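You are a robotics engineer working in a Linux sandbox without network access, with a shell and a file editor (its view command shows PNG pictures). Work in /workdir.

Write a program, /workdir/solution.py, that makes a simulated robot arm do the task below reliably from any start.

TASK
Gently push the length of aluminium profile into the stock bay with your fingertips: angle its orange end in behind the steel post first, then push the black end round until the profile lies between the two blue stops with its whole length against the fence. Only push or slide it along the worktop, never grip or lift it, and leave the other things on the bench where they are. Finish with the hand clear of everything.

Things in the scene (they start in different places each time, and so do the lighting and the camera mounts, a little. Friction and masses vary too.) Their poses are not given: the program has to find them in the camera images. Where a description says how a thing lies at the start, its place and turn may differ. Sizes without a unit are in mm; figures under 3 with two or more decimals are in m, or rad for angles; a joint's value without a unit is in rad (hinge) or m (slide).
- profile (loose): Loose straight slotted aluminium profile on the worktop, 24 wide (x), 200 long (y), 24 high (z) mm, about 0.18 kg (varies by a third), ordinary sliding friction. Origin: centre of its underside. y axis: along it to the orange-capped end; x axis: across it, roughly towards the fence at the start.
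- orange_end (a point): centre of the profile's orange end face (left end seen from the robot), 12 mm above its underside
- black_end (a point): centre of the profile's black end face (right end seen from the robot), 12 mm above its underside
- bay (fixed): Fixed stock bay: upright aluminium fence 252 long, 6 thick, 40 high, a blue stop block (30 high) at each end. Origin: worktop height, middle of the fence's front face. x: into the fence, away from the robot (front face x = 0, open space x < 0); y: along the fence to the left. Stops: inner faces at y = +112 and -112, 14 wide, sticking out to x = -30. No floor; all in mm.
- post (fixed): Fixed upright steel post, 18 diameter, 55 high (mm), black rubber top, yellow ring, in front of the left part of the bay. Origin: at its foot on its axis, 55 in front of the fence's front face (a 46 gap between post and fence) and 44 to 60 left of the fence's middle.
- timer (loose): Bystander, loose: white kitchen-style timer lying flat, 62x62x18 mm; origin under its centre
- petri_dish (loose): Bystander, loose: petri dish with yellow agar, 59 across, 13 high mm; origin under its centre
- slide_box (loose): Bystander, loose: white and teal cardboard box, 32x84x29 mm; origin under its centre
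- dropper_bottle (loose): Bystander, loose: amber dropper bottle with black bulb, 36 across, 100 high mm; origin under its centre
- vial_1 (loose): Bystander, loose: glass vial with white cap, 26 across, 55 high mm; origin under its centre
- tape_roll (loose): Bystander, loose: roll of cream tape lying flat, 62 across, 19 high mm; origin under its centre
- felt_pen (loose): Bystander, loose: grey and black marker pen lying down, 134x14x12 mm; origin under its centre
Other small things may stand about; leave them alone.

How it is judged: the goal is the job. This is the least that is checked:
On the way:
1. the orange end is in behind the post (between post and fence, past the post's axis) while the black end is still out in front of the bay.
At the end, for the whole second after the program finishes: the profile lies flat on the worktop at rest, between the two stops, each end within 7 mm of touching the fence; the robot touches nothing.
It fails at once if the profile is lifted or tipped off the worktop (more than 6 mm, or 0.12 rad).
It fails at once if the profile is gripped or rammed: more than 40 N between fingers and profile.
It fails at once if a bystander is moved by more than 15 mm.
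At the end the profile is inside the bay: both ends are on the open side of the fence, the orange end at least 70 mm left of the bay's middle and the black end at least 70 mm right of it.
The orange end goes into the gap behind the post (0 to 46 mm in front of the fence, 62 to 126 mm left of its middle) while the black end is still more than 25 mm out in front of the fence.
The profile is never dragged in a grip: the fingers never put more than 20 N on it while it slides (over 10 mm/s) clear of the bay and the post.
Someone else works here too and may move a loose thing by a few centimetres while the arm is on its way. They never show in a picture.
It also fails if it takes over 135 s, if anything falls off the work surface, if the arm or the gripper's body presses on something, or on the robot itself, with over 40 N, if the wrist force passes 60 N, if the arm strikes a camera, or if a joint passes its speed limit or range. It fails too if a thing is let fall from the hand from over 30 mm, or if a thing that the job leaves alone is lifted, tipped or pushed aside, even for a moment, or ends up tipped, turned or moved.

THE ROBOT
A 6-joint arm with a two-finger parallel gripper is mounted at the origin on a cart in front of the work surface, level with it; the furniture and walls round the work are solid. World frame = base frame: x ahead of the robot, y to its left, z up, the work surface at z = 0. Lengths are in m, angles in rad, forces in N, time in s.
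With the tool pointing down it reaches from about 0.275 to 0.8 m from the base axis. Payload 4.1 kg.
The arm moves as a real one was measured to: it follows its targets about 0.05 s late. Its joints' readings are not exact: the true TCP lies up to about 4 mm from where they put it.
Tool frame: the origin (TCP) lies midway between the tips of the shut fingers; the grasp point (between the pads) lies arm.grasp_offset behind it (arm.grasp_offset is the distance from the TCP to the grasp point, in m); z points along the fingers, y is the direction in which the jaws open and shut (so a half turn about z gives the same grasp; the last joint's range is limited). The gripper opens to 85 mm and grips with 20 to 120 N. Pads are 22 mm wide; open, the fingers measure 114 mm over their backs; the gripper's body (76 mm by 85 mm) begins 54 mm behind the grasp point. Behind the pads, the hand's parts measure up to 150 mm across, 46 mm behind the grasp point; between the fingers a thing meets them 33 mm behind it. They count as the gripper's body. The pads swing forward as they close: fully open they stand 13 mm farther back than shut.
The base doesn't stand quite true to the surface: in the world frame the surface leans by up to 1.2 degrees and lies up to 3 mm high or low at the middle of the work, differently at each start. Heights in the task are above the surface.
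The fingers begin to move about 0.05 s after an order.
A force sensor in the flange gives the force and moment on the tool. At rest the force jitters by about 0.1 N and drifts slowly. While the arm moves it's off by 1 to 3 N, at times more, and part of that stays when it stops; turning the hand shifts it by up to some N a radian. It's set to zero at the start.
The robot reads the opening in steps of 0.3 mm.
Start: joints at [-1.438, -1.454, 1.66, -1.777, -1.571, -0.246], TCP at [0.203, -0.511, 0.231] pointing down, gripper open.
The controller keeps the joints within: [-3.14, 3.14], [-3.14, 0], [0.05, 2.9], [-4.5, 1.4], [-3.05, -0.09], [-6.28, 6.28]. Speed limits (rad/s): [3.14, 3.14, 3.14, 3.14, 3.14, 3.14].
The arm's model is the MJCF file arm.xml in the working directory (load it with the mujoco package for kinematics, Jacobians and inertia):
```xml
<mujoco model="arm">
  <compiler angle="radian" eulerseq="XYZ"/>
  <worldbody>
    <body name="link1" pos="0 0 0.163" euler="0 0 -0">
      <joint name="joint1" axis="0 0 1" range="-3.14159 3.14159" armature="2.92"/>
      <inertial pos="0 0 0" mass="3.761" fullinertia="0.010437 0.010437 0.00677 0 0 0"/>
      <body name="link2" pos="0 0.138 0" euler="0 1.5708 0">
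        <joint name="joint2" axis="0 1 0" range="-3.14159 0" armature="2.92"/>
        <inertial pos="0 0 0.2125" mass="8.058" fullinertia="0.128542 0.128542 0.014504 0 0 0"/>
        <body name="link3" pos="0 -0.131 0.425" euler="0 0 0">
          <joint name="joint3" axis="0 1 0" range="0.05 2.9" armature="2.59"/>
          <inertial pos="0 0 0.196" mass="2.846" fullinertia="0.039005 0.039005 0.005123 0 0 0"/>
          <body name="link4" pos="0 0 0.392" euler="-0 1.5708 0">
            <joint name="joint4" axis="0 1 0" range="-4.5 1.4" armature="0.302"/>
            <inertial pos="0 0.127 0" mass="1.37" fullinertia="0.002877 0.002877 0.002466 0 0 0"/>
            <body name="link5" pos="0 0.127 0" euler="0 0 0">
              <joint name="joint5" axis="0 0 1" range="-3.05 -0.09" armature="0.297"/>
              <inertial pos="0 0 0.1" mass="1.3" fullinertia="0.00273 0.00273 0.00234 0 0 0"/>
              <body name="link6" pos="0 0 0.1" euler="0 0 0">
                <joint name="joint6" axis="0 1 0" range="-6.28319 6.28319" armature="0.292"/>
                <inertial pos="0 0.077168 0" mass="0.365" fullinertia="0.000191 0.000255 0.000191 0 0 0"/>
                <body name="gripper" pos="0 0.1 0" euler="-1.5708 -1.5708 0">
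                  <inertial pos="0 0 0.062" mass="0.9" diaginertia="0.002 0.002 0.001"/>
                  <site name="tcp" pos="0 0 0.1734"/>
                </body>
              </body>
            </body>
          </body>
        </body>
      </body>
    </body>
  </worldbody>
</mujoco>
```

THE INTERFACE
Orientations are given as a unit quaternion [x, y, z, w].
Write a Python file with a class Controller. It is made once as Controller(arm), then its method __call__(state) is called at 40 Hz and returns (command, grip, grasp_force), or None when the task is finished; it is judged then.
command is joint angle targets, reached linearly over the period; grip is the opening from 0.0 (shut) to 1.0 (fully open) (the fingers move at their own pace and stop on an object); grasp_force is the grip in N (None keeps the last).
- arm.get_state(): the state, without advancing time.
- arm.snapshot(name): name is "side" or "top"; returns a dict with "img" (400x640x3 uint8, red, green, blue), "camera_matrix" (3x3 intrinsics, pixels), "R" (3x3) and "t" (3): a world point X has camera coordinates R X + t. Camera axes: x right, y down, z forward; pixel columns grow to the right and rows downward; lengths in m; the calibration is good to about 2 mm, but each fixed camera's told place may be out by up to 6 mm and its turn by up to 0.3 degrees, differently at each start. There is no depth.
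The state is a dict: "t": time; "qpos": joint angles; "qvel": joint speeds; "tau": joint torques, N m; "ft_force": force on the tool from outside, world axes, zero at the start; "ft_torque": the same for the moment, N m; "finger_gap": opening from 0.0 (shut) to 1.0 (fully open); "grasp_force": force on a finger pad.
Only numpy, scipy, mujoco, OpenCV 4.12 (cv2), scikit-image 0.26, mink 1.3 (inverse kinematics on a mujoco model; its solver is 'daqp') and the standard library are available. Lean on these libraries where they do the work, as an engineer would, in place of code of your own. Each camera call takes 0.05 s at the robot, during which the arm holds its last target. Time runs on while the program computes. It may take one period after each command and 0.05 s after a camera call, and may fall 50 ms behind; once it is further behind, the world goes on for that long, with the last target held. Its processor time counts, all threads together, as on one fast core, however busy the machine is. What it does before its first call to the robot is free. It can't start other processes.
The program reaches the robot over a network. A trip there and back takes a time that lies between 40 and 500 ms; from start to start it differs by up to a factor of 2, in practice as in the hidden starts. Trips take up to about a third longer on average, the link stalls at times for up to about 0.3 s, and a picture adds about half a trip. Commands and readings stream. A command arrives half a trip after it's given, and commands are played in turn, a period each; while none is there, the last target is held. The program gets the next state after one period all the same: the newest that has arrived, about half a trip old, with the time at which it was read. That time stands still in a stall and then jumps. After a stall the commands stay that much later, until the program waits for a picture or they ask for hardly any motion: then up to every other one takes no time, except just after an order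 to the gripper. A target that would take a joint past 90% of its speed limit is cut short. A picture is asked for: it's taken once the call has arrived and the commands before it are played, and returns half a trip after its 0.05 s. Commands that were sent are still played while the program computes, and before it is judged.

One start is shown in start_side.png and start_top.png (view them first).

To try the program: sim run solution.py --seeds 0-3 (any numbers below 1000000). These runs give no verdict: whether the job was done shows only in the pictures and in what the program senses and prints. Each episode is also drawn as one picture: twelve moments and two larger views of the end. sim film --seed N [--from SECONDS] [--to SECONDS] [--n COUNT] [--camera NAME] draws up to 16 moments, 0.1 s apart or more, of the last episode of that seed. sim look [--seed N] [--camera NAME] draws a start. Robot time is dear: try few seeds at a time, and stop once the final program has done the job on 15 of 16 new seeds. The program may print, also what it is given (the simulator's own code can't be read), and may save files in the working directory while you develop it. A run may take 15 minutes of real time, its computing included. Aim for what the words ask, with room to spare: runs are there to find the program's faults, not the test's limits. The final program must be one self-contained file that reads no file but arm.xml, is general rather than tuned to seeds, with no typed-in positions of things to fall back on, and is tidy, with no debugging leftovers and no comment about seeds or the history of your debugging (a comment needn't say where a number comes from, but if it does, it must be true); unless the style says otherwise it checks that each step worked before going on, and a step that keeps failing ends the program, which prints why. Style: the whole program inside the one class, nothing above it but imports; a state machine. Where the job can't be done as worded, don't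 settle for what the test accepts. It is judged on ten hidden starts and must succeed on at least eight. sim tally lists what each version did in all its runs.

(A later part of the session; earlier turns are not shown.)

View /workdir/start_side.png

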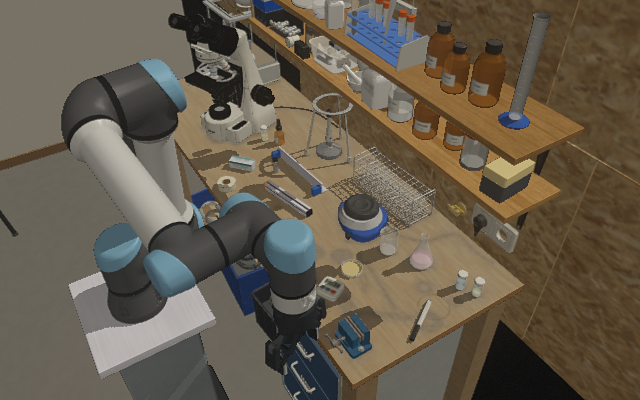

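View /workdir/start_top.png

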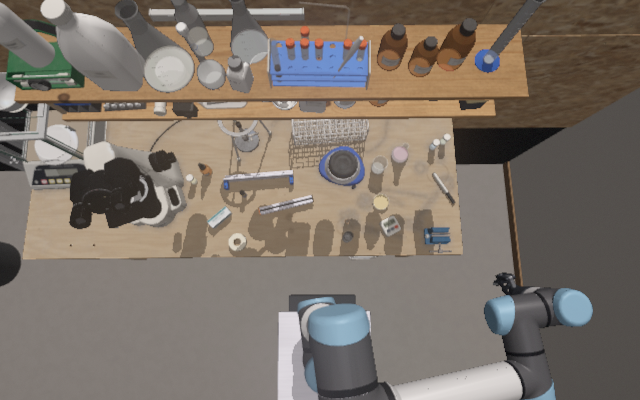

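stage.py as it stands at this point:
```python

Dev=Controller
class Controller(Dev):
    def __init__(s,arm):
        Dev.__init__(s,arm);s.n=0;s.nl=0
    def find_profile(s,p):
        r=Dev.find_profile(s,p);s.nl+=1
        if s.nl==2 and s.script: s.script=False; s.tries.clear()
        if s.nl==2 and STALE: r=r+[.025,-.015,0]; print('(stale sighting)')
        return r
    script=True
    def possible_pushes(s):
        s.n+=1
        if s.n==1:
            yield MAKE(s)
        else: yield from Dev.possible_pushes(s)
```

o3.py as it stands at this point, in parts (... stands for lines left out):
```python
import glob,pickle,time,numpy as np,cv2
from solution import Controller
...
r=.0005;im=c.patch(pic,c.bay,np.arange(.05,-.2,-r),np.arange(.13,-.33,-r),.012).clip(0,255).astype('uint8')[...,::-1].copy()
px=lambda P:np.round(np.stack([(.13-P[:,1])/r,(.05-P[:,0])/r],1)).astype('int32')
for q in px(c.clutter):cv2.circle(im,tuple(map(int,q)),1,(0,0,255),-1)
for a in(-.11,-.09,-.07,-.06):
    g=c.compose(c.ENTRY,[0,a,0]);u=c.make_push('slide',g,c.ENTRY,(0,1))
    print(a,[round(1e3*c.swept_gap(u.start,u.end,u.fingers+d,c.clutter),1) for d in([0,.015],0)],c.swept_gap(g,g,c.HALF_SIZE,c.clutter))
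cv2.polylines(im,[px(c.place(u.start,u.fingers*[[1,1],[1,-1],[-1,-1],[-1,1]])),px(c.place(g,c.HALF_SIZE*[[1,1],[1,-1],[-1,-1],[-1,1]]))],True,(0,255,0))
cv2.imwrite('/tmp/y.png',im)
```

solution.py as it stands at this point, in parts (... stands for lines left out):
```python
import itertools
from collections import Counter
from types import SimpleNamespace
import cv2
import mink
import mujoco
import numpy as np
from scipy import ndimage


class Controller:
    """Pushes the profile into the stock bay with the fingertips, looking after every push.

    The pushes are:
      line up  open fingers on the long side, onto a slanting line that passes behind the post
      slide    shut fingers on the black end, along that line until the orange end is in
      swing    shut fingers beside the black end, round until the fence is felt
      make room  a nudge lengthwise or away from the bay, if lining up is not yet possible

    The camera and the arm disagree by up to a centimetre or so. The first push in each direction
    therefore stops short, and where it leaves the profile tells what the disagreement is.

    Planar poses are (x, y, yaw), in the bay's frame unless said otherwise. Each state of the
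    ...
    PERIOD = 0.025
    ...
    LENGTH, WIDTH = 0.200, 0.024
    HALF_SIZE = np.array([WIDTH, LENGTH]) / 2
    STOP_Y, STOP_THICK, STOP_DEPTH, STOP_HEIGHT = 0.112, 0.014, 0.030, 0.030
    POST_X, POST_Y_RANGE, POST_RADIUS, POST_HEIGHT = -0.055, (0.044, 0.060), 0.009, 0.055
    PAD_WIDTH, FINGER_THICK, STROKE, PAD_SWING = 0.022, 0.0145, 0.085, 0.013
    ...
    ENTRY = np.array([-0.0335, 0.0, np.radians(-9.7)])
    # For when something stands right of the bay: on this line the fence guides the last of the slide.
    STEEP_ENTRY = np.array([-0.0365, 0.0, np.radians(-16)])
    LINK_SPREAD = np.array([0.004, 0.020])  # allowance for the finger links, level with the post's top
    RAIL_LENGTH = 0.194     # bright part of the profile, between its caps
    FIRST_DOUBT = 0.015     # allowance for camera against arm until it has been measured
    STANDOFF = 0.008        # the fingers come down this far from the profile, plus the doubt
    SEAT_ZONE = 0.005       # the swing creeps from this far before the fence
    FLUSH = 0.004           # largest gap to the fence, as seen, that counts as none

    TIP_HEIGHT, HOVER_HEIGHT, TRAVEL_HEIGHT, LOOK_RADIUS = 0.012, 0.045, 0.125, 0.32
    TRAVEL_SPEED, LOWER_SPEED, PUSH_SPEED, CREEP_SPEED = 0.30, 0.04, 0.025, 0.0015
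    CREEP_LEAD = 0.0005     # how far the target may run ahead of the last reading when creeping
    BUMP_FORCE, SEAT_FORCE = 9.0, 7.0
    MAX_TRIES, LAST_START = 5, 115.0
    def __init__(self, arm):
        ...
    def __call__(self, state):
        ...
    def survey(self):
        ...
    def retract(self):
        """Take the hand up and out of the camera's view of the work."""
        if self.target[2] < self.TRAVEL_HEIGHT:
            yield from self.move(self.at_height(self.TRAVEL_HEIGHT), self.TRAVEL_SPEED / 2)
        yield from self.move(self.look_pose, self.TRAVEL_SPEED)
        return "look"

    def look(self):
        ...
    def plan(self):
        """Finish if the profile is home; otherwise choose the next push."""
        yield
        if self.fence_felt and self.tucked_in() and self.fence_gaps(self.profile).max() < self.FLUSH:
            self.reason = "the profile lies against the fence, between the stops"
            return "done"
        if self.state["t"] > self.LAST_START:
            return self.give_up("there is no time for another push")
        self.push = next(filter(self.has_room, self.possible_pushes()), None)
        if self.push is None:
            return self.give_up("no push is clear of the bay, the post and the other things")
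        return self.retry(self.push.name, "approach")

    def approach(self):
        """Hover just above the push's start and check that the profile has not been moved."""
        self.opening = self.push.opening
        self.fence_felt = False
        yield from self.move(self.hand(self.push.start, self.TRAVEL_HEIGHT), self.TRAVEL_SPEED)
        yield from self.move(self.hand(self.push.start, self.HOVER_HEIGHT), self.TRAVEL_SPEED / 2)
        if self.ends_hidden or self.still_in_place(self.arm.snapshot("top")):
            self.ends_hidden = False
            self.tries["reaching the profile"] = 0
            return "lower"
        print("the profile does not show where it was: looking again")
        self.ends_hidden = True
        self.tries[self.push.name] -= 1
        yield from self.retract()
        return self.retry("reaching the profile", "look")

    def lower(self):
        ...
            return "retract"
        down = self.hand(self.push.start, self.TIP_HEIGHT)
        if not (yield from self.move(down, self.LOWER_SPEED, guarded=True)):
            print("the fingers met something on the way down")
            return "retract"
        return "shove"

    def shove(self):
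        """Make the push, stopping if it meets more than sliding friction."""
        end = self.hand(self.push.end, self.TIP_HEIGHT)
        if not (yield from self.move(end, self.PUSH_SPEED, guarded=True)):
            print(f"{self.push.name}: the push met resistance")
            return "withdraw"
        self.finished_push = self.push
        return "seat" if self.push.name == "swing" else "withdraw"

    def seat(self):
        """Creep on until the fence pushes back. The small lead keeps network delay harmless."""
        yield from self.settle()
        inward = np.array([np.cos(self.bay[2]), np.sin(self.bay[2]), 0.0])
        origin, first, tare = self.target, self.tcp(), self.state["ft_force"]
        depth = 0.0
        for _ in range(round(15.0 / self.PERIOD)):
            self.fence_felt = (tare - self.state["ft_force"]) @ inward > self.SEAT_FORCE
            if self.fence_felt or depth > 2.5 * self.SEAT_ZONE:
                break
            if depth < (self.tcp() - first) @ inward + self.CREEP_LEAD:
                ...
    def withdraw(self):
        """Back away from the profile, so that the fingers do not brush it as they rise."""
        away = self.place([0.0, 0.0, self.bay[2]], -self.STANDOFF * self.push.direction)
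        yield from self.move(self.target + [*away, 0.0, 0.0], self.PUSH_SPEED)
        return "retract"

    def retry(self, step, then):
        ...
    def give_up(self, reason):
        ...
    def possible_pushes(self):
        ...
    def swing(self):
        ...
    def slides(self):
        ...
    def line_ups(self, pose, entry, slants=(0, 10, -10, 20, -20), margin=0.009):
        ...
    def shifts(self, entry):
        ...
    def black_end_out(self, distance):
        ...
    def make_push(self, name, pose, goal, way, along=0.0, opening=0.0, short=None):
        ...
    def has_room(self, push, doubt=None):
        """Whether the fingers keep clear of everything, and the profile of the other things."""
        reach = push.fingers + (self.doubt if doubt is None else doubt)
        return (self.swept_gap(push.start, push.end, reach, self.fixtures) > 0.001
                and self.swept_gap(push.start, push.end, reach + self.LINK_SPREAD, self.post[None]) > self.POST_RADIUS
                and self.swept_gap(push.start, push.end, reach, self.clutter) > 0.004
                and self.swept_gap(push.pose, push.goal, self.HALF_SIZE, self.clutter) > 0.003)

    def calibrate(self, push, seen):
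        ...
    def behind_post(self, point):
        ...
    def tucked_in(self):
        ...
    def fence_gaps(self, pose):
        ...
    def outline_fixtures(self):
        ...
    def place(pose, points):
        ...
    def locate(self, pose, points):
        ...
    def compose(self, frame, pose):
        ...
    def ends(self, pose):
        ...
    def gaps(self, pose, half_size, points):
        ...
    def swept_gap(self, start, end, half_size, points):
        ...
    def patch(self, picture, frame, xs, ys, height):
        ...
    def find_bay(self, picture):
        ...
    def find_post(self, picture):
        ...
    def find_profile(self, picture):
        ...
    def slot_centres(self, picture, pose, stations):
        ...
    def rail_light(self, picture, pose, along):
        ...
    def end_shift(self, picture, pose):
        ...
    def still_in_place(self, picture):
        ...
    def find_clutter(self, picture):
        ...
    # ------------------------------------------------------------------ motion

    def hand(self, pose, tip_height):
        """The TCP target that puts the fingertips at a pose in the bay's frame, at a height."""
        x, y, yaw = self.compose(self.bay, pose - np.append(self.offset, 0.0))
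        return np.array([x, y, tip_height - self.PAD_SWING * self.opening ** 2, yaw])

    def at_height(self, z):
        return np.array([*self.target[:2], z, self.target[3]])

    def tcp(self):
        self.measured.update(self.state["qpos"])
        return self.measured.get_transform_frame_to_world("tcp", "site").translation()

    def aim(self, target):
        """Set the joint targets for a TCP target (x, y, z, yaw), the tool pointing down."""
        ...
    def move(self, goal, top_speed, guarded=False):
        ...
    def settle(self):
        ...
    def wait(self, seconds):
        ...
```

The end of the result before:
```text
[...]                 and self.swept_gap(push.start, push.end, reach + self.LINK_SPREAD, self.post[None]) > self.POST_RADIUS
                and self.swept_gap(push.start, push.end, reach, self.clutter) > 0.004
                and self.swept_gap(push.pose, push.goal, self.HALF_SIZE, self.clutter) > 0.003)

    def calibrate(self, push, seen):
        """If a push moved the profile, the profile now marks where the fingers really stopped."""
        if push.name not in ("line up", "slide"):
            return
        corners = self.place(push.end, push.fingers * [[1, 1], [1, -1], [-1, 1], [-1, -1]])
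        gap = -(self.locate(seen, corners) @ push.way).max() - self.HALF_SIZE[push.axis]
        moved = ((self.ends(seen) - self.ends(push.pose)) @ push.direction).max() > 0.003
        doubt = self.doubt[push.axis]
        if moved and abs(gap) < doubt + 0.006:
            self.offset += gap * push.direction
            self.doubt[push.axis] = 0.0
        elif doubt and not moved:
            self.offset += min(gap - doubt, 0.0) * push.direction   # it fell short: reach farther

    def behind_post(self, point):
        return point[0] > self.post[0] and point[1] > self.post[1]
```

```bash
cd /workdir; python - <<'E'
s=open('solution.py').read()
def rep(a,b):
    global s
    assert s.count(a)==1,a
    s=s.replace(a,b)
rep('''            return self.give_up("no push is clear of the bay, the post and the other things")
''','''            return self.retry("finding a push that is clear of the other things", "look")
''')
rep("5, 115.0","5, 108.0")
rep('''            yield from self.move(self.at_height(self.TRAVEL_HEIGHT), self.TRAVEL_SPEED / 2)
''','''            x, y, _, yaw = self.target
            yield from self.move([x, y, self.TRAVEL_HEIGHT, yaw], self.TRAVEL_SPEED / 2)
''')
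rep('''    def at_height(self, z):
        return np.array([*self.target[:2], z, self.target[3]])

''','')
rep('''      line up  open''','''      line up    open''');rep('''      slide    shut''','''      slide      shut''');rep('''      swing    shut''','''      swing      shut''')
rep('''        self.tries[self.push.name] -= 1
''','''        self.tries[self.push.name] -= 1     # the push was not begun
''')
rep('''        return (self.swept_gap(push.start, push.end, reach, self.fixtures) > 0.001
                and self.swept_gap(push.start, push.end, reach + self.LINK_SPREAD, self.post[None]) > self.POST_RADIUS
''','''        links = reach + self.LINK_SPREAD
        return (self.swept_gap(push.start, push.end, reach, self.fixtures) > 0.001
                and self.swept_gap(push.start, push.end, links, self.post[None]) > self.POST_RADIUS
''')
open('solution.py','w').write(s)
E
cat solution.py devtail.py > dev.py
cat dev.py - > st2.py <<'E'

Dev=Controller
class Controller(Dev):
    n=0;nl=0
    def find_clutter(s,p):
        r=Dev.find_clutter(s,p);s.nl+=1
        if s.nl==2: s.profile=s.profile+[-.01,-.03,0]; print('(stale sighting)')
        return r
    def possible_pushes(s):
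        s.n+=1
        if s.n==1: yield s.make_push('stage',s.profile,s.compose(s.profile,[0,.04,0]),(0,1),short=0.)
        else: yield from Dev.possible_pushes(s)
E
sim run st2.py --seeds 122; sed -n '330,$p' solution.py
```

```text
seed 122: ran (93.78 s, 2.02 s of it while the program computed)
  peaks (forces smoothed over 0.04 s; joint_speed as a share of its limit): {'wrist_N': 13.25, 'joint_speed': 0.42}
  printed:
    bay [605.5 173.6  -3.6] post [-0.055   0.0515]
    3.2 seen [-103.7  -82.1    2.6] off [0. 0.] peak 0.0 | stage 0.0 goal [-105.6  -42.1    2.6]
    (stale sighting)
    15.0 seen [-113.8  -74.5    1.6] off [0. 0.] peak 3.1 | line up 1.0 goal [-47.  -79.3  -9.7]
    the profile does not show where it was: looking again
    20.1 seen [-103.8  -44.5    1.6] off [0. 0.] peak 0.0 | make room 0.0 goal [-103.1  -69.5    1.6]
    31.5 seen [-101.7  -70.     2.5] off [0. 0.] peak 3.6 | line up 1.0 goal [-46.1 -73.5  -9.7]
    43.2 seen [-68.7 -71.2 -10.1] off [-8.   1.4] peak 6.2 | line up 1.0 goal [-46.3 -75.1  -9.7]
    53.1 seen [-46.1 -75.4 -10.1] off [-8.1  1.4] peak 6.3 | slide 0.0 goal [-32.6   0.  -10.1]
    66.7 seen [-35.7 -19.4 -10.4] off [-8.9 -3.3] peak 2.4 | slide 0.0 goal [-32.1   0.  -10.4]
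    76.8 seen [-31.8   0.4 -10.6] off [-8.8 -2.8] peak 2.9 | swing 0.0 goal [-12.    0.4   0. ]
      seat True 2.9 mm
    91.2 seen [-14.1  -0.    0.1] off [-8.8 -2.8] peak 13.7 done: the profile lies against the fence, between the stops
seed 122 drawn, picture: /workdir/pics/film_32_122.png
1 run

    def behind_post(self, point):
        return point[0] > self.post[0] and point[1] > self.post[1]

    def tucked_in(self):
        """Whether the orange end is behind the post and the black end would pass the right stop."""
        orange, black = self.ends(self.profile)
        return self.behind_post(orange) and black[1] > -self.STOP_Y + 0.007

    def fence_gaps(self, pose):
        """How far the orange end and the black end are from touching the fence."""
        return -self.ends(pose)[:, 0] - self.WIDTH / 2

    def outline_fixtures(self):
        """Points round the post and the two stops."""
        turn = np.linspace(0, 2 * np.pi, 24)
        post = self.post + self.POST_RADIUS * np.stack([np.cos(turn), np.sin(turn)], 1)
        stops = [(x, side * y) for x in np.linspace(-self.STOP_DEPTH, 0, 11) for side in (1, -1)
                 for y in self.STOP_Y + np.linspace(0, self.STOP_THICK, 3)]
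        return np.vstack([post, stops])

    # ---------------------------------------------------------------- geometry

    @staticmethod
    def place(pose, points):
        """Points given in the frame `pose`, in that frame's parent."""
        c, s = np.cos(pose[2]), np.sin(pose[2])
        return np.asarray(points) @ np.array([[c, s], [-s, c]]) + pose[:2]

    def locate(self, pose, points):
        """The inverse of place."""
        return self.place([0.0, 0.0, -pose[2]], points - pose[:2])

    def compose(self, frame, pose):
        return np.append(self.place(frame, pose[:2]), frame[2] + pose[2])

    def ends(self, pose):
        """The orange end and the black end of a profile at `pose`."""
        return self.place(pose, [[0.0, self.LENGTH / 2], [0.0, -self.LENGTH / 2]])

    def gaps(self, pose, half_size, points):
        """Signed distances of points from a rectangle."""
        outside = abs(self.locate(pose, points)) - half_size
        return np.linalg.norm(outside.clip(min=0), axis=1) + outside.max(1).clip(max=0)

    def swept_gap(self, start, end, half_size, points):
        """The least distance from the points of a rectangle that moves from start to end."""
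        return min(self.gaps(pose, half_size, points).min(initial=np.inf)
                   for pose in np.linspace(start, end, 30))

    # ------------------------------------------------------------------ vision

    def patch(self, picture, frame, xs, ys, height):
        """The picture resampled on a level grid laid out in `frame`, a pose in the world."""
        grid = self.place(frame, np.stack(np.meshgrid(xs, ys, indexing="ij"), -1))
        points = np.dstack([grid, np.full(grid.shape[:2], height)])
        rays = (points @ picture["R"].T + picture["t"]) @ picture["camera_matrix"].T
        pixels = (rays[..., :2] / rays[..., 2:]).astype(np.float32)
        return cv2.remap(picture["img"].astype(np.float32), pixels, None, cv2.INTER_LINEAR) + 1.0

    def find_bay(self, picture):
        """The bay's pose in the world, from the pair of blue blobs that are spaced like the stops."""
        step = 0.001
        xs, ys = np.arange(0.275, 0.8, step), np.arange(-0.6, 0.6, step)
        rgb = self.patch(picture, np.zeros(3), xs, ys, self.STOP_HEIGHT * 2 / 3)  # the tops show best
        blueness = (rgb[..., 2] - rgb[..., 0]) / (rgb[..., 2] + rgb[..., 0])
        labels, _ = ndimage.label(blueness > 0.10)
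        blobs = []
        for index, box in enumerate(ndimage.find_objects(labels), 1):
            inside = labels[box] == index
            if 200 < inside.sum() < 1400:
                core = inside & (blueness[box] > 0.4 * np.percentile(blueness[box][inside], 80))
                rows, columns = np.nonzero(core)
                blobs.append(np.array([xs[box[0]][rows].mean(), ys[box[1]][columns].mean()]))

        bay, least_misfit = None, 0.008
        for right, left in itertools.permutations(blobs, 2):
            span = left - right
            yaw = np.arctan2(-span[0], span[1])
            misfit = abs(np.linalg.norm(span) - 2 * self.STOP_Y - self.STOP_THICK)
            if abs(yaw) < np.pi / 4 and misfit < least_misfit:
                least_misfit = misfit
                bay = self.compose(np.append((left + right) / 2, yaw), [self.STOP_DEPTH / 2, 0, 0])
        return bay

    def find_post(self, picture):
        """The post's place, from its black top."""
        low, high = self.POST_Y_RANGE
        xs = self.POST_X + np.linspace(-0.006, 0.006, 13)
        ys = np.arange(low - 0.016, high + 0.016, 0.0005)
        grey = self.patch(picture, self.bay, xs, ys, self.POST_HEIGHT).mean((0, 2))
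        darkest = ys[np.argmin(ndimage.uniform_filter1d(np.log(grey), 28))]
        return np.array([self.POST_X, np.clip(darkest, low, high)])

    def find_profile(self, picture):
        """The profile's pose, from the dark slot between two bright rails on its top, or None."""
        step = 0.0025
        xs, ys = np.arange(-0.28, 0.04, step), np.arange(-0.36, 0.22, step)
        colour = np.log(self.patch(picture, self.bay, xs, ys, self.WIDTH))
        light, warmth = colour[..., 2], colour[..., 0] - colour[..., 2]
        woodiness = (1 - (np.median(warmth) - warmth) / 0.15).clip(0, 1)
        metal_light = light - woodiness     # so that a strip of shadow is not taken for the slot
        grid = np.stack(np.meshgrid(*[np.arange(-41, 42) * step] * 2, indexing="ij"), -1)
        best, pose = -np.inf, None
        for yaw in np.radians(np.arange(-45, 45.1, 1.5)):
            across, along = np.moveaxis(self.locate(np.array([0, 0, yaw]), grid), -1, 0)
            stripes = [(1 - abs(across - at) / 0.0035).clip(min=0) * (abs(along) < self.RAIL_LENGTH / 2)
                       for at in (0.0, -0.008, 0.008)]
            slot, near, far = [cv2.filter2D(image, -1, stripe / stripe.sum())
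                               for image, stripe in zip((light, metal_light, metal_light), stripes)]
            score = (np.minimum(near, far) - slot)[xs < -self.WIDTH / 4]
            if score.max() > best:
                row, column = np.unravel_index(score.argmax(), score.shape)
                best, pose = score.max(), np.array([xs[row], ys[column], yaw])

        for _ in range(3):
            pose = self.compose(pose, [0.0, self.end_shift(picture, pose), 0.0])
            stations = np.linspace(-0.0825, 0.0825, 12)
            centres, clear = self.slot_centres(picture, pose, stations)
            if clear.sum() < 9:
                return None
            slope, shift = np.polyfit(stations[clear], centres[clear], 1)
            pose = self.compose(pose, [shift, 0.0, -slope])
        return pose

    def slot_centres(self, picture, pose, stations):
        """Where the slot lies across the profile at each station, and whether it shows clearly."""
        across = np.linspace(-0.010, 0.010, 41)
        along = np.add.outer(stations, np.linspace(-0.007, 0.007, 8)).ravel()
        blue = self.patch(picture, self.compose(self.bay, pose), across, along, self.WIDTH)[..., 2]
        cuts = blue.reshape(len(across), len(stations), -1).mean(2)
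        rails = np.minimum(cuts[across < -0.003].max(0), cuts[across > 0.003].max(0))
        depth = (1 - cuts / rails) * (abs(across) < 0.007)[:, None]
        weight = (depth - 0.15).clip(min=0)
        return across @ weight / (weight.sum(0) + 1e-9), depth.max(0) > 0.2

    def rail_light(self, picture, pose, along):
        """The blue light from the two rails; both caps and the worktop give less."""
        across = np.array([-0.009, -0.007, -0.005, 0.005, 0.007, 0.009])
        return self.patch(picture, self.compose(self.bay, pose), across, along, self.WIDTH)[..., 2].mean(0)

    def end_shift(self, picture, pose):
        """How far along its length the profile is from `pose`, going by both ends of its rails."""
        step = 0.0005
        along = np.arange(-0.125, 0.125, step)
        slope = ndimage.gaussian_filter1d(np.log(self.rail_light(picture, pose, along)), 4, order=1)
        span = round(self.RAIL_LENGTH / step)
        return along[np.argmax(slope[:-span] - slope[span:])] + self.RAIL_LENGTH / 2

    def still_in_place(self, picture):
        """Whether either end shows where it was last seen; the arm hides much of the rest."""
        for side in (1, -1):
            centres, clear = self.slot_centres(picture, self.profile, np.array([side * 0.086]))
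            beside_end = side * (self.RAIL_LENGTH / 2 + np.array([-0.006, 0.003]))
            rail, cap = self.rail_light(picture, self.profile, beside_end)
            if clear[0] and abs(centres[0]) < 0.003 and rail > 1.2 * cap:
                return True
        return False

    def find_clutter(self, picture):
        """Points round the other things: whatever lacks the worktop's hue, which shadows keep."""
        step = 0.002
        xs, ys = np.arange(0.275, 0.8, step), self.bay[1] + np.arange(-0.4, 0.25, step)
        colour = cv2.GaussianBlur(np.log(self.patch(picture, np.zeros(3), xs, ys, self.TIP_HEIGHT)), (0, 0), 1.2)
        hue = np.dstack([colour[..., 0] - colour[..., 2], 2 * (colour[..., 0] - colour[..., 1])])
        odd = np.linalg.norm(hue - np.median(hue, (0, 1)), axis=2) > 0.17
        labels, _ = ndimage.label(ndimage.binary_opening(odd, np.ones((4, 4))))
        things = (labels > 0) & ~np.isin(labels, labels[0])     # the nearest row is off the bench
        rows, columns = np.nonzero(things & ~ndimage.binary_erosion(things, iterations=2))
        points = self.locate(self.bay, np.stack([xs[rows], ys[columns]], 1))

        bay_half = self.STOP_Y + self.STOP_THICK
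        known = [(self.profile, self.HALF_SIZE, 0.010),
                 (np.append(self.post, 0.0), (0.0, 0.0), 0.026),
                 (np.array([0.012, 0.0, 0.0]), (0.012, bay_half), 0.014)]
        known += [(np.array([0.0, y, 0.0]), (self.STOP_DEPTH, self.STOP_THICK), 0.010) for y in (bay_half, -bay_half)]
        for pose, half_size, margin in known:
            points = points[self.gaps(pose, half_size, points) > margin]
        return points

    # ------------------------------------------------------------------ motion

    def hand(self, pose, tip_height):
        """The TCP target that puts the fingertips at a pose in the bay's frame, at a height."""
        x, y, yaw = self.compose(self.bay, pose - np.append(self.offset, 0.0))
        return np.array([x, y, tip_height - self.PAD_SWING * self.opening ** 2, yaw])

    def tcp(self):
        self.measured.update(self.state["qpos"])
        return self.measured.get_transform_frame_to_world("tcp", "site").translation()

    def aim(self, target):
        """Set the joint targets for a TCP target (x, y, z, yaw), the tool pointing down."""
        self.target = target
        turn = mink.SO3.from_z_radians(target[3]) @ mink.SO3.from_x_radians(np.pi)
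        self.tcp_task.set_target(mink.SE3.from_rotation_and_translation(turn, target[:3]))
        for _ in range(2):
            velocity = mink.solve_ik(self.commanded, [self.tcp_task], self.PERIOD, "daqp", 1e-9)
            self.commanded.integrate_inplace(velocity, self.PERIOD)

    def move(self, goal, top_speed, guarded=False):
        """Move smoothly in a straight line. A guarded move stops at a bump and returns False."""
        origin, change = self.target, np.asarray(goal) - self.target
        duration = max(np.pi / 2 * np.linalg.norm(change[:3]) / top_speed, 1.5 * abs(change[3]), 0.4)
        tare = self.state["ft_force"]
        for angle in np.linspace(0, np.pi, round(duration / self.PERIOD) + 1)[1:]:
            if guarded and np.linalg.norm(self.state["ft_force"] - tare) > self.BUMP_FORCE:
                return False
            self.aim(origin + change * (1 - np.cos(angle)) / 2)
            yield
        return True

    def settle(self):
        """Wait, for two seconds at most, until the readings show the arm at rest on its target."""
        for _ in range(round(2.0 / self.PERIOD)):
            yield
            if np.linalg.norm(self.tcp() - self.target[:3]) < 0.0003 and abs(self.state["qvel"]).max() < 0.01:
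                return

    def wait(self, seconds):
        for _ in range(round(seconds / self.PERIOD)):
            yield
```

```bash
cd /workdir; python - <<'E'
import pickle,numpy as np
from solution import Controller
c=Controller(None)
np.set_printoptions(precision=1,suppress=True)
log,pics,c.bay,_=pickle.load(open('data/r_605_173.pkl','rb'))
for l in [l for l in log if 35<l[1]<52 and l[0] in('shove','withdraw','lower')][::5]:
    c.state={'qpos':l[3]};p=c.tcp();print(l[0],'%.2f'%l[1],c.locate(c.bay,p[:2])*1e3,'%.1f'%(p[2]*1e3),l[4])
E
sim film --seed 122 --from 37 --to 41.5 --n 9 --camera side
```

```text
lower 35.01 [-147.7  -71.9] 32.0 [-0.7  1.3  0.3]
lower 35.20 [-147.7  -71.9] 32.0 [-0.2  1.3  0.2]
lower 35.33 [-147.7  -71.9] 32.0 [-0.5  1.4  0.5]
lower 35.46 [-147.6  -71.9] 31.9 [-0.5  1.2  0.4]
lower 35.56 [-147.6  -71.9] 31.0 [-0.9  1.   0.8]
lower 35.67 [-147.6  -71.9] 28.7 [-0.6  0.9  0.2]
lower 35.80 [-147.6  -71.9] 25.2 [-0.4  1.2  0.1]
lower 35.88 [-147.6  -71.9] 22.6 [-0.5  1.6  0.4]
lower 36.00 [-147.7  -71.9] 17.8 [-1.1  1.8  0.1]
shove 36.17 [-147.7  -71.9] 11.2 [-0.1  1.2  0.3]
shove 36.33 [-147.7  -71.9] 5.6 [-0.5  1.5  0.4]
shove 36.46 [-147.7  -71.9] 1.9 [-0.4  1.6 -0.7]
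shove 36.57 [-147.7  -71.9] -0.1 [-0.4  1.3  0.1]
shove 36.67 [-147.7  -71.9] -0.9 [-0.4  1.4  0.1]
shove 36.78 [-147.5  -71.9] -1.0 [-0.3  1.1  0.2]
shove 36.91 [-147.2  -71.9] -1.0 [-0.5  1.5  0.1]
shove 37.10 [-146.1  -71.8] -1.0 [-0.6  1.5  0.4]
shove 37.21 [-145.1  -71.7] -1.0 [-0.7  1.8  0.1]
shove 37.29 [-144.3  -71.7] -1.0 [-0.3  1.5  0. ]
shove 37.42 [-142.7  -71.6] -1.0 [-0.3  1.6 -0.4]
shove 37.59 [-140.8  -71.4] -1.0 [-0.8  1.  -0.1]
shove 37.69 [-139.2  -71.3] -1.0 [-0.5  1.4 -0.2]
shove 37.82 [-137.   -71.1] -1.0 [-0.3  1.2  0.5]
shove 37.98 [-133.9  -70.9] -1.0 [-0.7  1.7 -0.5]
shove 38.08 [-131.6  -70.7] -1.0 [-0.6  1.1  0.3]
shove 38.21 [-128.9  -70.5] -1.0 [-0.6  1.1 -0.2]
shove 38.33 [-126.2  -70.3] -1.0 [-0.4  1.2 -0.2]
shove 38.44 [-123.4  -70.1] -1.0 [-0.4  1.3  0.2]
shove 38.57 [-120.4  -69.8] -1.0 [-2.7  2.   1. ]
shove 38.73 [-116.6  -69.5] -1.0 [-2.6  2.3  1.3]
shove 38.83 [-114.1  -69.3] -1.0 [-2.6  2.   1.9]
shove 38.94 [-111.2  -69.1] -1.0 [-3.   1.7  2.8]
shove 39.05 [-108.6  -68.9] -1.0 [-3.3  2.1  3. ]
shove 39.12 [-106.8  -68.7] -1.0 [-3.   2.1  2.6]
shove 39.24 [-104.   -68.5] -1.0 [-3.5  1.4  2.9]
shove 39.43 [-99.7 -68.2] -1.0 [-4.   2.   3.5]
shove 39.51 [-98.1 -68.1] -1.0 [-3.9  1.3  3.2]
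shove 39.62 [-95.8 -67.9] -1.0 [-4.2  1.6  3. ]
shove 39.83 [-92.  -67.6] -1.0 [-4.5  1.4  3.1]
shove 39.95 [-90.2 -67.5] -1.0 [-4.5  1.2  3.6]
shove 40.07 [-89.  -67.4] -1.0 [-4.7  1.   3.6]
withdraw 40.19 [-87.4 -67.3] -1.0 [-3.8  1.5  3.3]
withdraw 40.32 [-86.1 -67.2] -1.0 [-4.1  1.   3.5]
withdraw 40.40 [-85.4 -67.1] -1.0 [-4.2  1.6  2.8]
withdraw 40.46 [-84.9 -67.1] -1.0 [-4.4  1.1  2.9]
lower 46.06 [-91.1 -67.1] 86.6 [-0.5  1.4 -0.1]
lower 46.91 [-91.2 -67.1] 32.0 [0.  1.4 0.3]
lower 46.98 [-91.2 -67.1] 32.0 [-0.1  1.2  0.4]
lower 47.08 [-91.2 -67.1] 32.0 [-0.1  1.5  0.2]
lower 47.25 [-91.2 -67.1] 32.0 [0.2 1.4 0.1]
lower 47.37 [-91.2 -67.1] 32.0 [-0.2  1.2  0.5]
lower 47.49 [-91.2 -67.1] 30.9 [0.1 1.1 0.3]
lower 47.66 [-91.2 -67.1] 27.4 [-0.1  1.3  0.3]
lower 47.66 [-91.2 -67.1] 27.4 [-0.1  1.3  0.3]
lower 47.90 [-91.2 -67.1] 19.1 [0.2 0.9 0.1]
lower 48.00 [-91.2 -67.1] 15.2 [ 0.4  1.2 -0.4]
shove 48.14 [-91.1 -67.1] 12.6 [-0.1  1.3  0.5]
shove 48.27 [-91.2 -67.1] 7.8 [-0.   1.8 -0.2]
shove 48.41 [-91.2 -67.1] 3.4 [0.  1.1 0.4]
shove 48.54 [-91.2 -67.1] 0.4 [-0.4  1.6 -0. ]
shove 48.66 [-91.2 -67.1] -0.9 [-0.4  1.5  0.2]
shove 48.78 [-90.9 -67.2] -1.0 [-0.4  1.3  0.6]
shove 48.90 [-90.1 -67.3] -1.0 [-0.6  1.5  0.4]
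shove 49.02 [-88.8 -67.5] -1.0 [-0.6  1.4 -0.2]
shove 49.14 [-86.9 -67.9] -1.0 [-0.5  1.8 -0.1]
shove 49.27 [-84.4 -68.3] -1.0 [-0.5  1.4 -0.2]
shove 49.38 [-82.4 -68.6] -1.0 [-3.   2.2  2. ]
shove 49.50 [-79.5 -69.2] -1.0 [-3.7  2.3  2.4]
shove 49.62 [-76.4 -69.7] -1.0 [-3.9  2.2  3.1]
shove 49.77 [-73.  -70.3] -1.0 [-4.1  2.1  3.2]
shove 49.89 [-70.1 -70.8] -1.0 [-4.7  2.8  3.4]
withdraw 50.02 [-67.2 -71.3] -1.0 [-4.4  2.3  3.5]
withdraw 50.16 [-64.9 -71.8] -1.0 [-4.5  2.2  3.4]
withdraw 50.28 [-63.1 -72.1] -1.0 [-4.8  2.2  3.6]
withdraw 50.41 [-61.9 -72.3] -1.0 [-4.3  2.   3.9]
picture: /workdir/pics/part_0_122.png
```

```bash
cd /workdir; python - <<'E'
s=open('solution.py').read()
def rep(a,b):
    global s
    assert s.count(a)==1,a
    s=s.replace(a,b)
a=s.index("    def shove(self):");b=s.index("        self.finished_push = self.push\n")
s=s[:a]+'''    def shove(self):
        """Make the push, stopping if it meets more than sliding friction.

        On a leaning worktop the pads slowly roll or pinch a profile that they push sideways,
        so such a push is made in short legs, letting go in between.
        """
        start, end = self.target, self.hand(self.push.end, self.TIP_HEIGHT)
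        legs = int(np.ceil(np.linalg.norm((end - start)[:2]) / self.LEG)) if self.push.axis == 0 else 1
        for leg, stop in enumerate(np.linspace(start, end, legs + 1)[1:]):
            if leg:
                yield from self.back_off(0.002)
            if not (yield from self.move(stop, self.PUSH_SPEED, guarded=True)):
                print(f"{self.push.name}: the push met resistance")
                return "withdraw"
'''+s[b:]
rep('''        away = self.place([0.0, 0.0, self.bay[2]], -self.STANDOFF * self.push.direction)
        yield from self.move(self.target + [*away, 0.0, 0.0], self.PUSH_SPEED)
''','''        yield from self.back_off(self.STANDOFF)
''')
rep('''    def settle(self):''','''    def back_off(self, distance):
        away = self.place([0.0, 0.0, self.bay[2]], -distance * self.push.direction)
        yield from self.move(self.target + [*away, 0.0, 0.0], self.PUSH_SPEED)

    def settle(self):''')
rep('''    SEAT_ZONE =''','''    LEG = 0.035             # longest sideways push without letting go
    SEAT_ZONE =''')
rep('''        if self.fence_felt and self.tucked_in() and self.fence_gaps(self.profile).max() < self.FLUSH:
            self.reason = "the profile lies against the fence, between the stops"
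''','''        gaps = self.fence_gaps(self.profile)
        if self.fence_felt and self.tucked_in() and gaps.max() < self.FLUSH:
            self.reason = (f"fence felt; the ends are seen {1000 * gaps[0]:.1f} and {1000 * gaps[1]:.1f} mm "
                           f"from it, the profile {1000 * self.profile[1]:.1f} mm left of the bay's middle")
''')
rep('''        colour = cv2.GaussianBlur(np.log(self.patch(picture, np.zeros(3), xs, ys, self.TIP_HEIGHT)), (0, 0), 1.2)
''','''        rgb = self.patch(picture, np.zeros(3), xs, ys, self.TIP_HEIGHT)
        colour = cv2.GaussianBlur(np.log(rgb), (0, 0), 1.2)
''')
rep('''        bay_half = self.STOP_Y + self.STOP_THICK
''','''        # Leave out the profile, the post, the fence and the stops, with margins for their height.
        bay_half = self.STOP_Y + self.STOP_THICK
''')
rep('''(self.STOP_DEPTH, self.STOP_THICK), 0.010) for y in (bay_half, -bay_half)]''','''(self.STOP_DEPTH, self.STOP_THICK), 0.010)
                  for y in (bay_half, -bay_half)]''')
rep('''        return self.retry(self.push.name, "approach")''','''        return self.retry(self.push.name, "approach")''')
open('solution.py','w').write(s)
E
sim run solution.py --seeds 5000-5007
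```

```text
seed 5000: ran (67.91 s, 1.84 s of it while the program computed)
  peaks (forces smoothed over 0.04 s; joint_speed as a share of its limit): {'wrist_N': 11.88, 'joint_speed': 0.44}
  printed:
    done: fence felt; the ends are seen 3.2 and 1.2 mm from it, the profile -0.5 mm left of the bay's middle
seed 5001: ran (68.89 s, 1.48 s of it while the program computed)
  peaks (forces smoothed over 0.04 s; joint_speed as a share of its limit): {'wrist_N': 9.61, 'joint_speed': 0.42}
  printed:
    done: fence felt; the ends are seen 1.7 and 0.5 mm from it, the profile -1.0 mm left of the bay's middle
seed 5002: ran (61.23 s, 2.03 s of it while the program computed)
  peaks (forces smoothed over 0.04 s; joint_speed as a share of its limit): {'wrist_N': 10.71, 'joint_speed': 0.47}
  printed:
    done: fence felt; the ends are seen 2.8 and 2.3 mm from it, the profile 0.5 mm left of the bay's middle
seed 5003: ran (63.41 s, 1.73 s of it while the program computed)
  peaks (forces smoothed over 0.04 s; joint_speed as a share of its limit): {'wrist_N': 9.92, 'joint_speed': 0.44}
  printed:
    done: fence felt; the ends are seen 1.1 and 1.1 mm from it, the profile -0.5 mm left of the bay's middle
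seed 5004: ran (68.35 s, 1.76 s of it while the program computed)
  peaks (forces smoothed over 0.04 s; joint_speed as a share of its limit): {'wrist_N': 10.32, 'joint_speed': 0.42}
  printed:
    done: fence felt; the ends are seen 1.2 and 1.3 mm from it, the profile -0.5 mm left of the bay's middle
seed 5005: ran (72.83 s, 1.93 s of it while the program computed)
  peaks (forces smoothed over 0.04 s; joint_speed as a share of its limit): {'wrist_N': 9.02, 'joint_speed': 0.47}
  printed:
    done: fence felt; the ends are seen 0.2 and 0.3 mm from it, the profile 0.5 mm left of the bay's middle
seed 5006: ran (15.82 s, 6.2 s of it while the program computed)
  peaks (forces smoothed over 0.04 s; joint_speed as a share of its limit): {'wrist_N': 3.85, 'joint_speed': 0.48}
  printed:
    failed: 'finding a push that is clear of the other things' did not succeed in 5 tries
seed 5007: ran (70.09 s, 1.77 s of it while the program computed)
  peaks (forces smoothed over 0.04 s; joint_speed as a share of its limit): {'wrist_N': 9.88, 'joint_speed': 0.46}
  printed:
    done: fence felt; the ends are seen 0.4 and 0.6 mm from it, the profile -0.0 mm left of the bay's middle
seed 5000 drawn, picture: /workdir/pics/film_40_5000.png
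seed 5001 drawn, picture: /workdir/pics/film_40_5001.png
seed 5002 drawn, picture: /workdir/pics/film_40_5002.png
seed 5003 drawn, picture: /workdir/pics/film_40_5003.png
seed 5004 drawn, picture: /workdir/pics/film_40_5004.png
seed 5005 drawn, picture: /workdir/pics/film_40_5005.png
seed 5006 drawn, picture: /workdir/pics/film_40_5006.png
seed 5007 drawn, picture: /workdir/pics/film_40_5007.png
8 run
```

View /workdir/pics/film_40_5006.png

```bash
cd /workdir; p=$(sim look --seed 5006 --camera top | sed 's/picture: //'); mv $p looks/5006.png; sed -e "s#looks/\*.png#looks/5006.png#" off2.py > o3.py; cat >> o3.py <<'E'
c.profile=p0
r=.0005;im=c.patch(pic,c.bay,np.arange(.05,-.28,-r),np.arange(.16,-.33,-r),.012).clip(0,255).astype('uint8')[...,::-1].copy()
px=lambda P:np.round(np.stack([(.16-P[:,1])/r,(.05-P[:,0])/r],1)).astype('int32')
for q in px(c.clutter):cv2.circle(im,tuple(map(int,q)),1,(0,0,255),-1)
cv2.polylines(im,[px(c.place(p0,c.HALF_SIZE*[[1,1],[1,-1],[-1,-1],[-1,1]]))],True,(0,255,0))
cv2.imwrite('/tmp/y.png',im)
E
python o3.py
```

View /tmp/y.png

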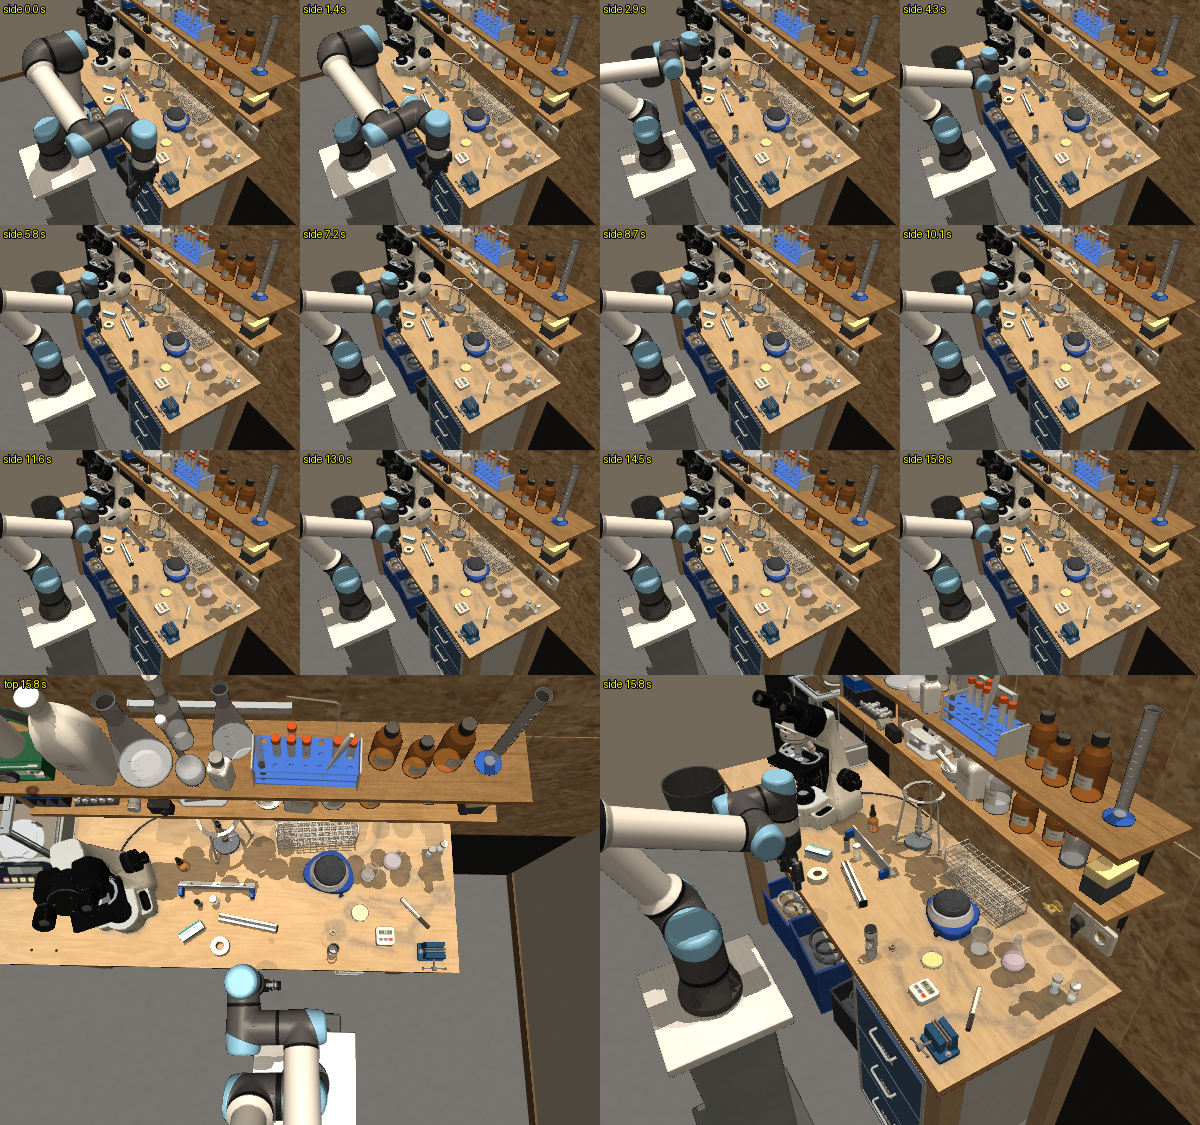

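```text
looks/5006.png [615. 304.  -1.] [-114. -111.  -10.] True ['BLOCKED']
```

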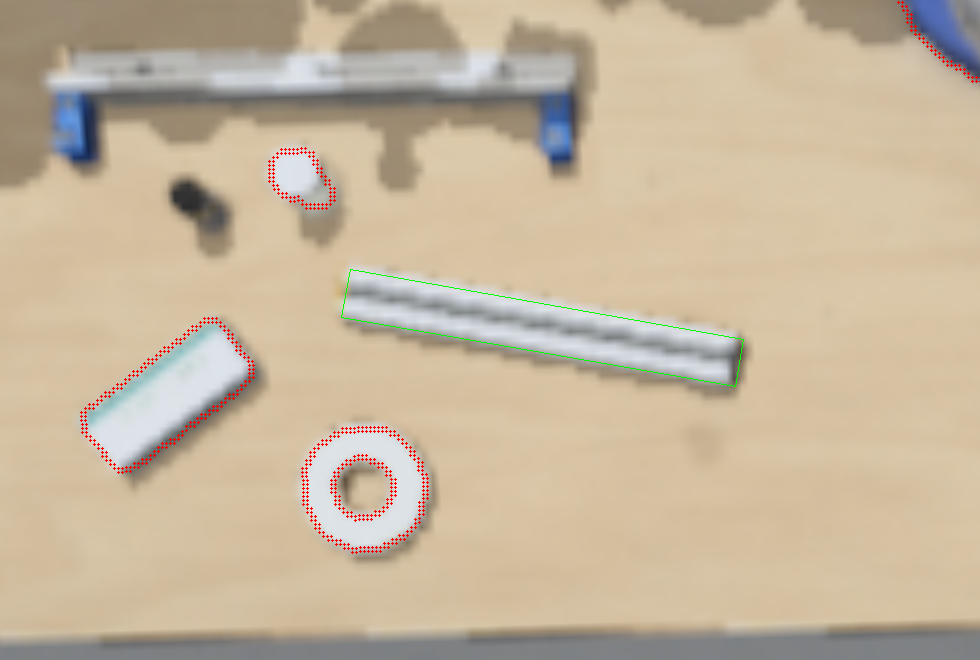

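```bash
cd /workdir; sim run solution.py --seeds 5008-5015; sim tally
```

```text
seed 5008: ran (76.05 s, 1.8 s of it while the program computed)
  peaks (forces smoothed over 0.04 s; joint_speed as a share of its limit): {'wrist_N': 12.26, 'joint_speed': 0.45}
  printed:
    the profile does not show where it was: looking again
    done: fence felt; the ends are seen 2.4 and 0.0 mm from it, the profile 0.5 mm left of the bay's middle
seed 5009: ran (73.95 s, 2.08 s of it while the program computed)
  peaks (forces smoothed over 0.04 s; joint_speed as a share of its limit): {'wrist_N': 11.17, 'joint_speed': 0.47}
  printed:
    the profile does not show where it was: looking again
    done: fence felt; the ends are seen 0.6 and 1.5 mm from it, the profile -0.5 mm left of the bay's middle
seed 5010: ran (67.49 s, 1.61 s of it while the program computed)
  peaks (forces smoothed over 0.04 s; joint_speed as a share of its limit): {'wrist_N': 8.75, 'joint_speed': 0.44}
  printed:
    done: fence felt; the ends are seen 0.5 and 0.8 mm from it, the profile 0.0 mm left of the bay's middle
seed 5011: ran (81.53 s, 2.02 s of it while the program computed)
  peaks (forces smoothed over 0.04 s; joint_speed as a share of its limit): {'wrist_N': 9.88, 'joint_speed': 0.45}
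  printed:
    the profile does not show where it was: looking again
    done: fence felt; the ends are seen -0.9 and -1.1 mm from it, the profile 0.0 mm left of the bay's middle
seed 5012: ran (71.99 s, 1.85 s of it while the program computed)
  peaks (forces smoothed over 0.04 s; joint_speed as a share of its limit): {'wrist_N': 10.0, 'joint_speed': 0.45}
  printed:
    done: fence felt; the ends are seen 1.3 and 1.4 mm from it, the profile 1.0 mm left of the bay's middle
seed 5013: ran (66.57 s, 1.77 s of it while the program computed)
  peaks (forces smoothed over 0.04 s; joint_speed as a share of its limit): {'wrist_N': 11.05, 'joint_speed': 0.43}
  printed:
    done: fence felt; the ends are seen 0.2 and 1.2 mm from it, the profile -0.0 mm left of the bay's middle
seed 5014: ran (98.72 s, 2.74 s of it while the program computed)
  peaks (forces smoothed over 0.04 s; joint_speed as a share of its limit): {'wrist_N': 9.24, 'joint_speed': 0.47}
  printed:
    the profile does not show where it was: looking again
    done: fence felt; the ends are seen 1.2 and 0.9 mm from it, the profile 0.0 mm left of the bay's middle
seed 5015: ran (70.53 s, 1.62 s of it while the program computed)
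  peaks (forces smoothed over 0.04 s; joint_speed as a share of its limit): {'wrist_N': 11.4, 'joint_speed': 0.42}
  printed:
    done: fence felt; the ends are seen 2.5 and 0.9 mm from it, the profile -0.0 mm left of the bay's middle
seed 5008 drawn, picture: /workdir/pics/film_48_5008.png
seed 5009 drawn, picture: /workdir/pics/film_48_5009.png
seed 5010 drawn, picture: /workdir/pics/film_48_5010.png
seed 5011 drawn, picture: /workdir/pics/film_48_5011.png
seed 5012 drawn, picture: /workdir/pics/film_48_5012.png
seed 5013 drawn, picture: /workdir/pics/film_48_5013.png
seed 5014 drawn, picture: /workdir/pics/film_48_5014.png
seed 5015 drawn, picture: /workdir/pics/film_48_5015.png
8 run
version 1, grab.py: 12 runs, on seeds 0-11; peak wrist force 0 N, highest fall 0 mm, largest shift of a thing to be left alone 0 mm
version 2, exp.py: 1 runs, on seeds 1; peak wrist force 48 N, highest fall 0 mm, largest shift of a thing to be left alone 0 mm
version 3, dev.py: 2 runs, on seeds 6,11; peak wrist force 9 N, highest fall 0 mm, largest shift of a thing to be left alone 0 mm
version 4, dev.py: 6 runs, on seeds 20-25; peak wrist force 12 N, highest fall 0 mm, largest shift of a thing to be left alone 0 mm
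version 5, dev.py: 3 runs, on seeds 115,137,146; peak wrist force 10 N, highest fall 0 mm, largest shift of a thing to be left alone 0 mm
version 6, dev.py: 1 runs, on seeds 115; peak wrist force 6 N, highest fall 0 mm, largest shift of a thing to be left alone 0 mm
version 7, dev.py: 3 runs, on seeds 115,129,157; peak wrist force 11 N, highest fall 0 mm, largest shift of a thing to be left alone 0 mm
version 8, st1.py: 1 runs, on seeds 23; peak wrist force 11 N, highest fall 0 mm, largest shift of a thing to be left alone 0 mm
version 9, st2.py: 1 runs, on seeds 122; peak wrist force 4 N, highest fall 0 mm, largest shift of a thing to be left alone 0 mm
version 10, st2.py: 1 runs, on seeds 122; peak wrist force 5 N, highest fall 0 mm, largest shift of a thing to be left alone 0 mm
version 11, st2.py: 1 runs, on seeds 122; peak wrist force 13 N, highest fall 0 mm, largest shift of a thing to be left alone 0 mm
version 12, solution.py as it stands: 16 runs, on seeds 5000-5015; peak wrist force 12 N, highest fall 0 mm, largest shift of a thing to be left alone 2 mm
```

```bash
cd /workdir; for s in 5008 5009 5011 5014; do sim film --seed $s --from 0 --to 30 --n 12 --camera top; done; sim tally --help; python -c "
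import cv2,glob
for f in sorted(glob.glob('pics/part*50*')):print(f,cv2.imread(f).shape)"
```

View /workdir/pics/film_48_5014.png

```text
picture: /workdir/pics/part_1_5008.png
picture: /workdir/pics/part_2_5009.png
picture: /workdir/pics/part_3_5011.png
picture: /workdir/pics/part_4_5014.png
usage: sim tally [-h] [program]

positional arguments:
  program

options:
  -h, --help  show this help message and exit
pics/part_1_5008.png (675, 1200, 3)
pics/part_2_5009.png (675, 1200, 3)
pics/part_3_5011.png (675, 1200, 3)
pics/part_4_5014.png (675, 1200, 3)
```

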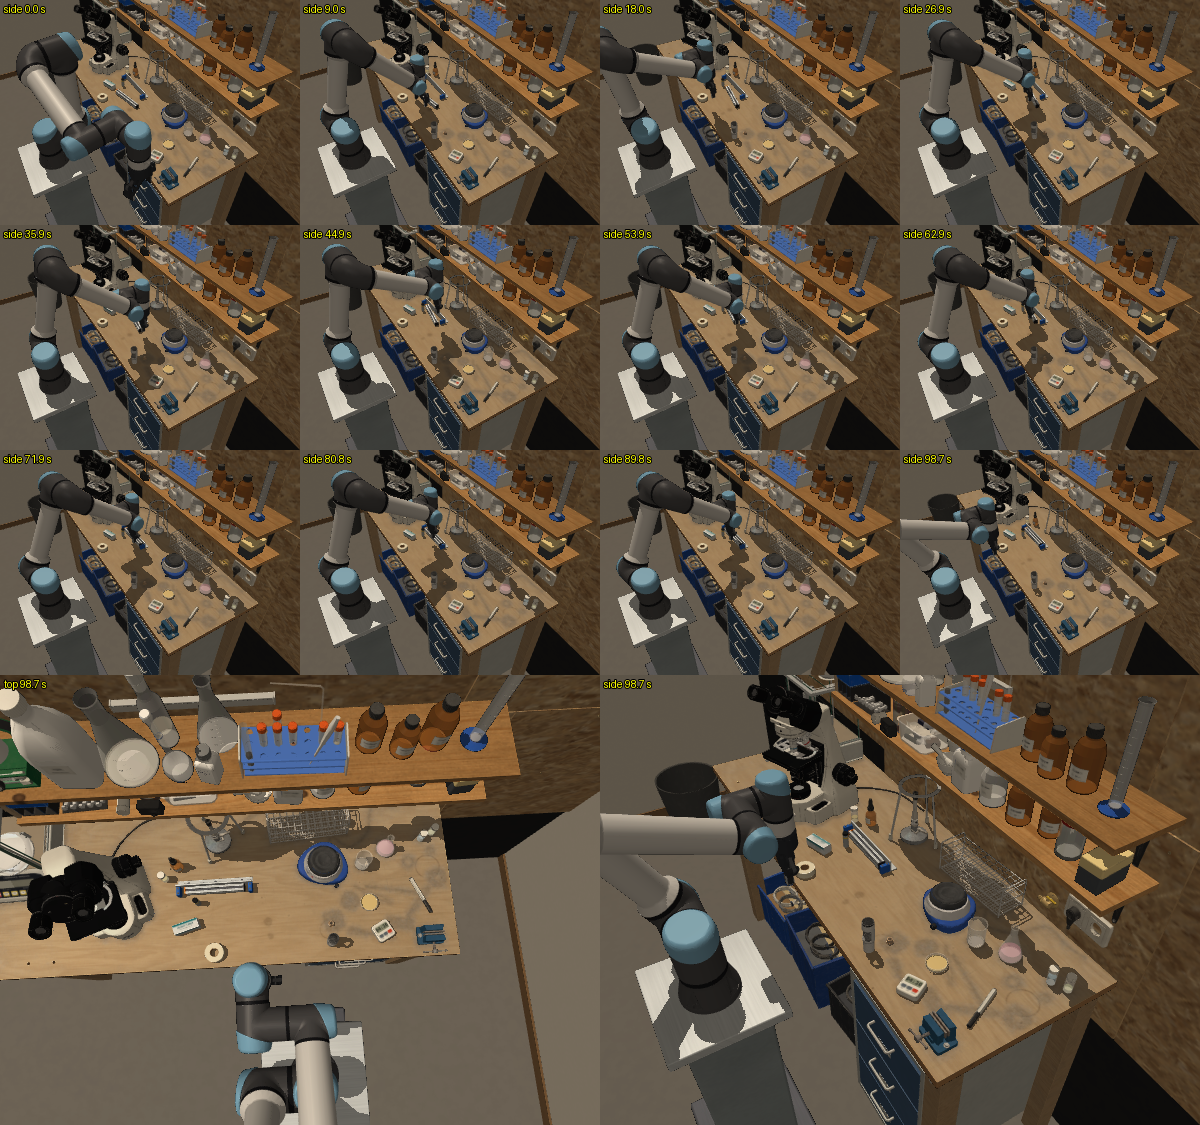

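```bash
cd /workdir; mkdir -p fl; for s in $(seq 5000 5015); do p=$(sim film --seed $s --n 2 --camera top | sed 's/picture: //'); mv $p fl/$s.png; done; python -c "
import cv2,glob,numpy as np
R=[]
for f in sorted(glob.glob('fl/*.png')):
    a=cv2.imread(f)
print(a.shape)"
```

View /workdir/fl/5008.png

```text
(450, 1200, 3)
```

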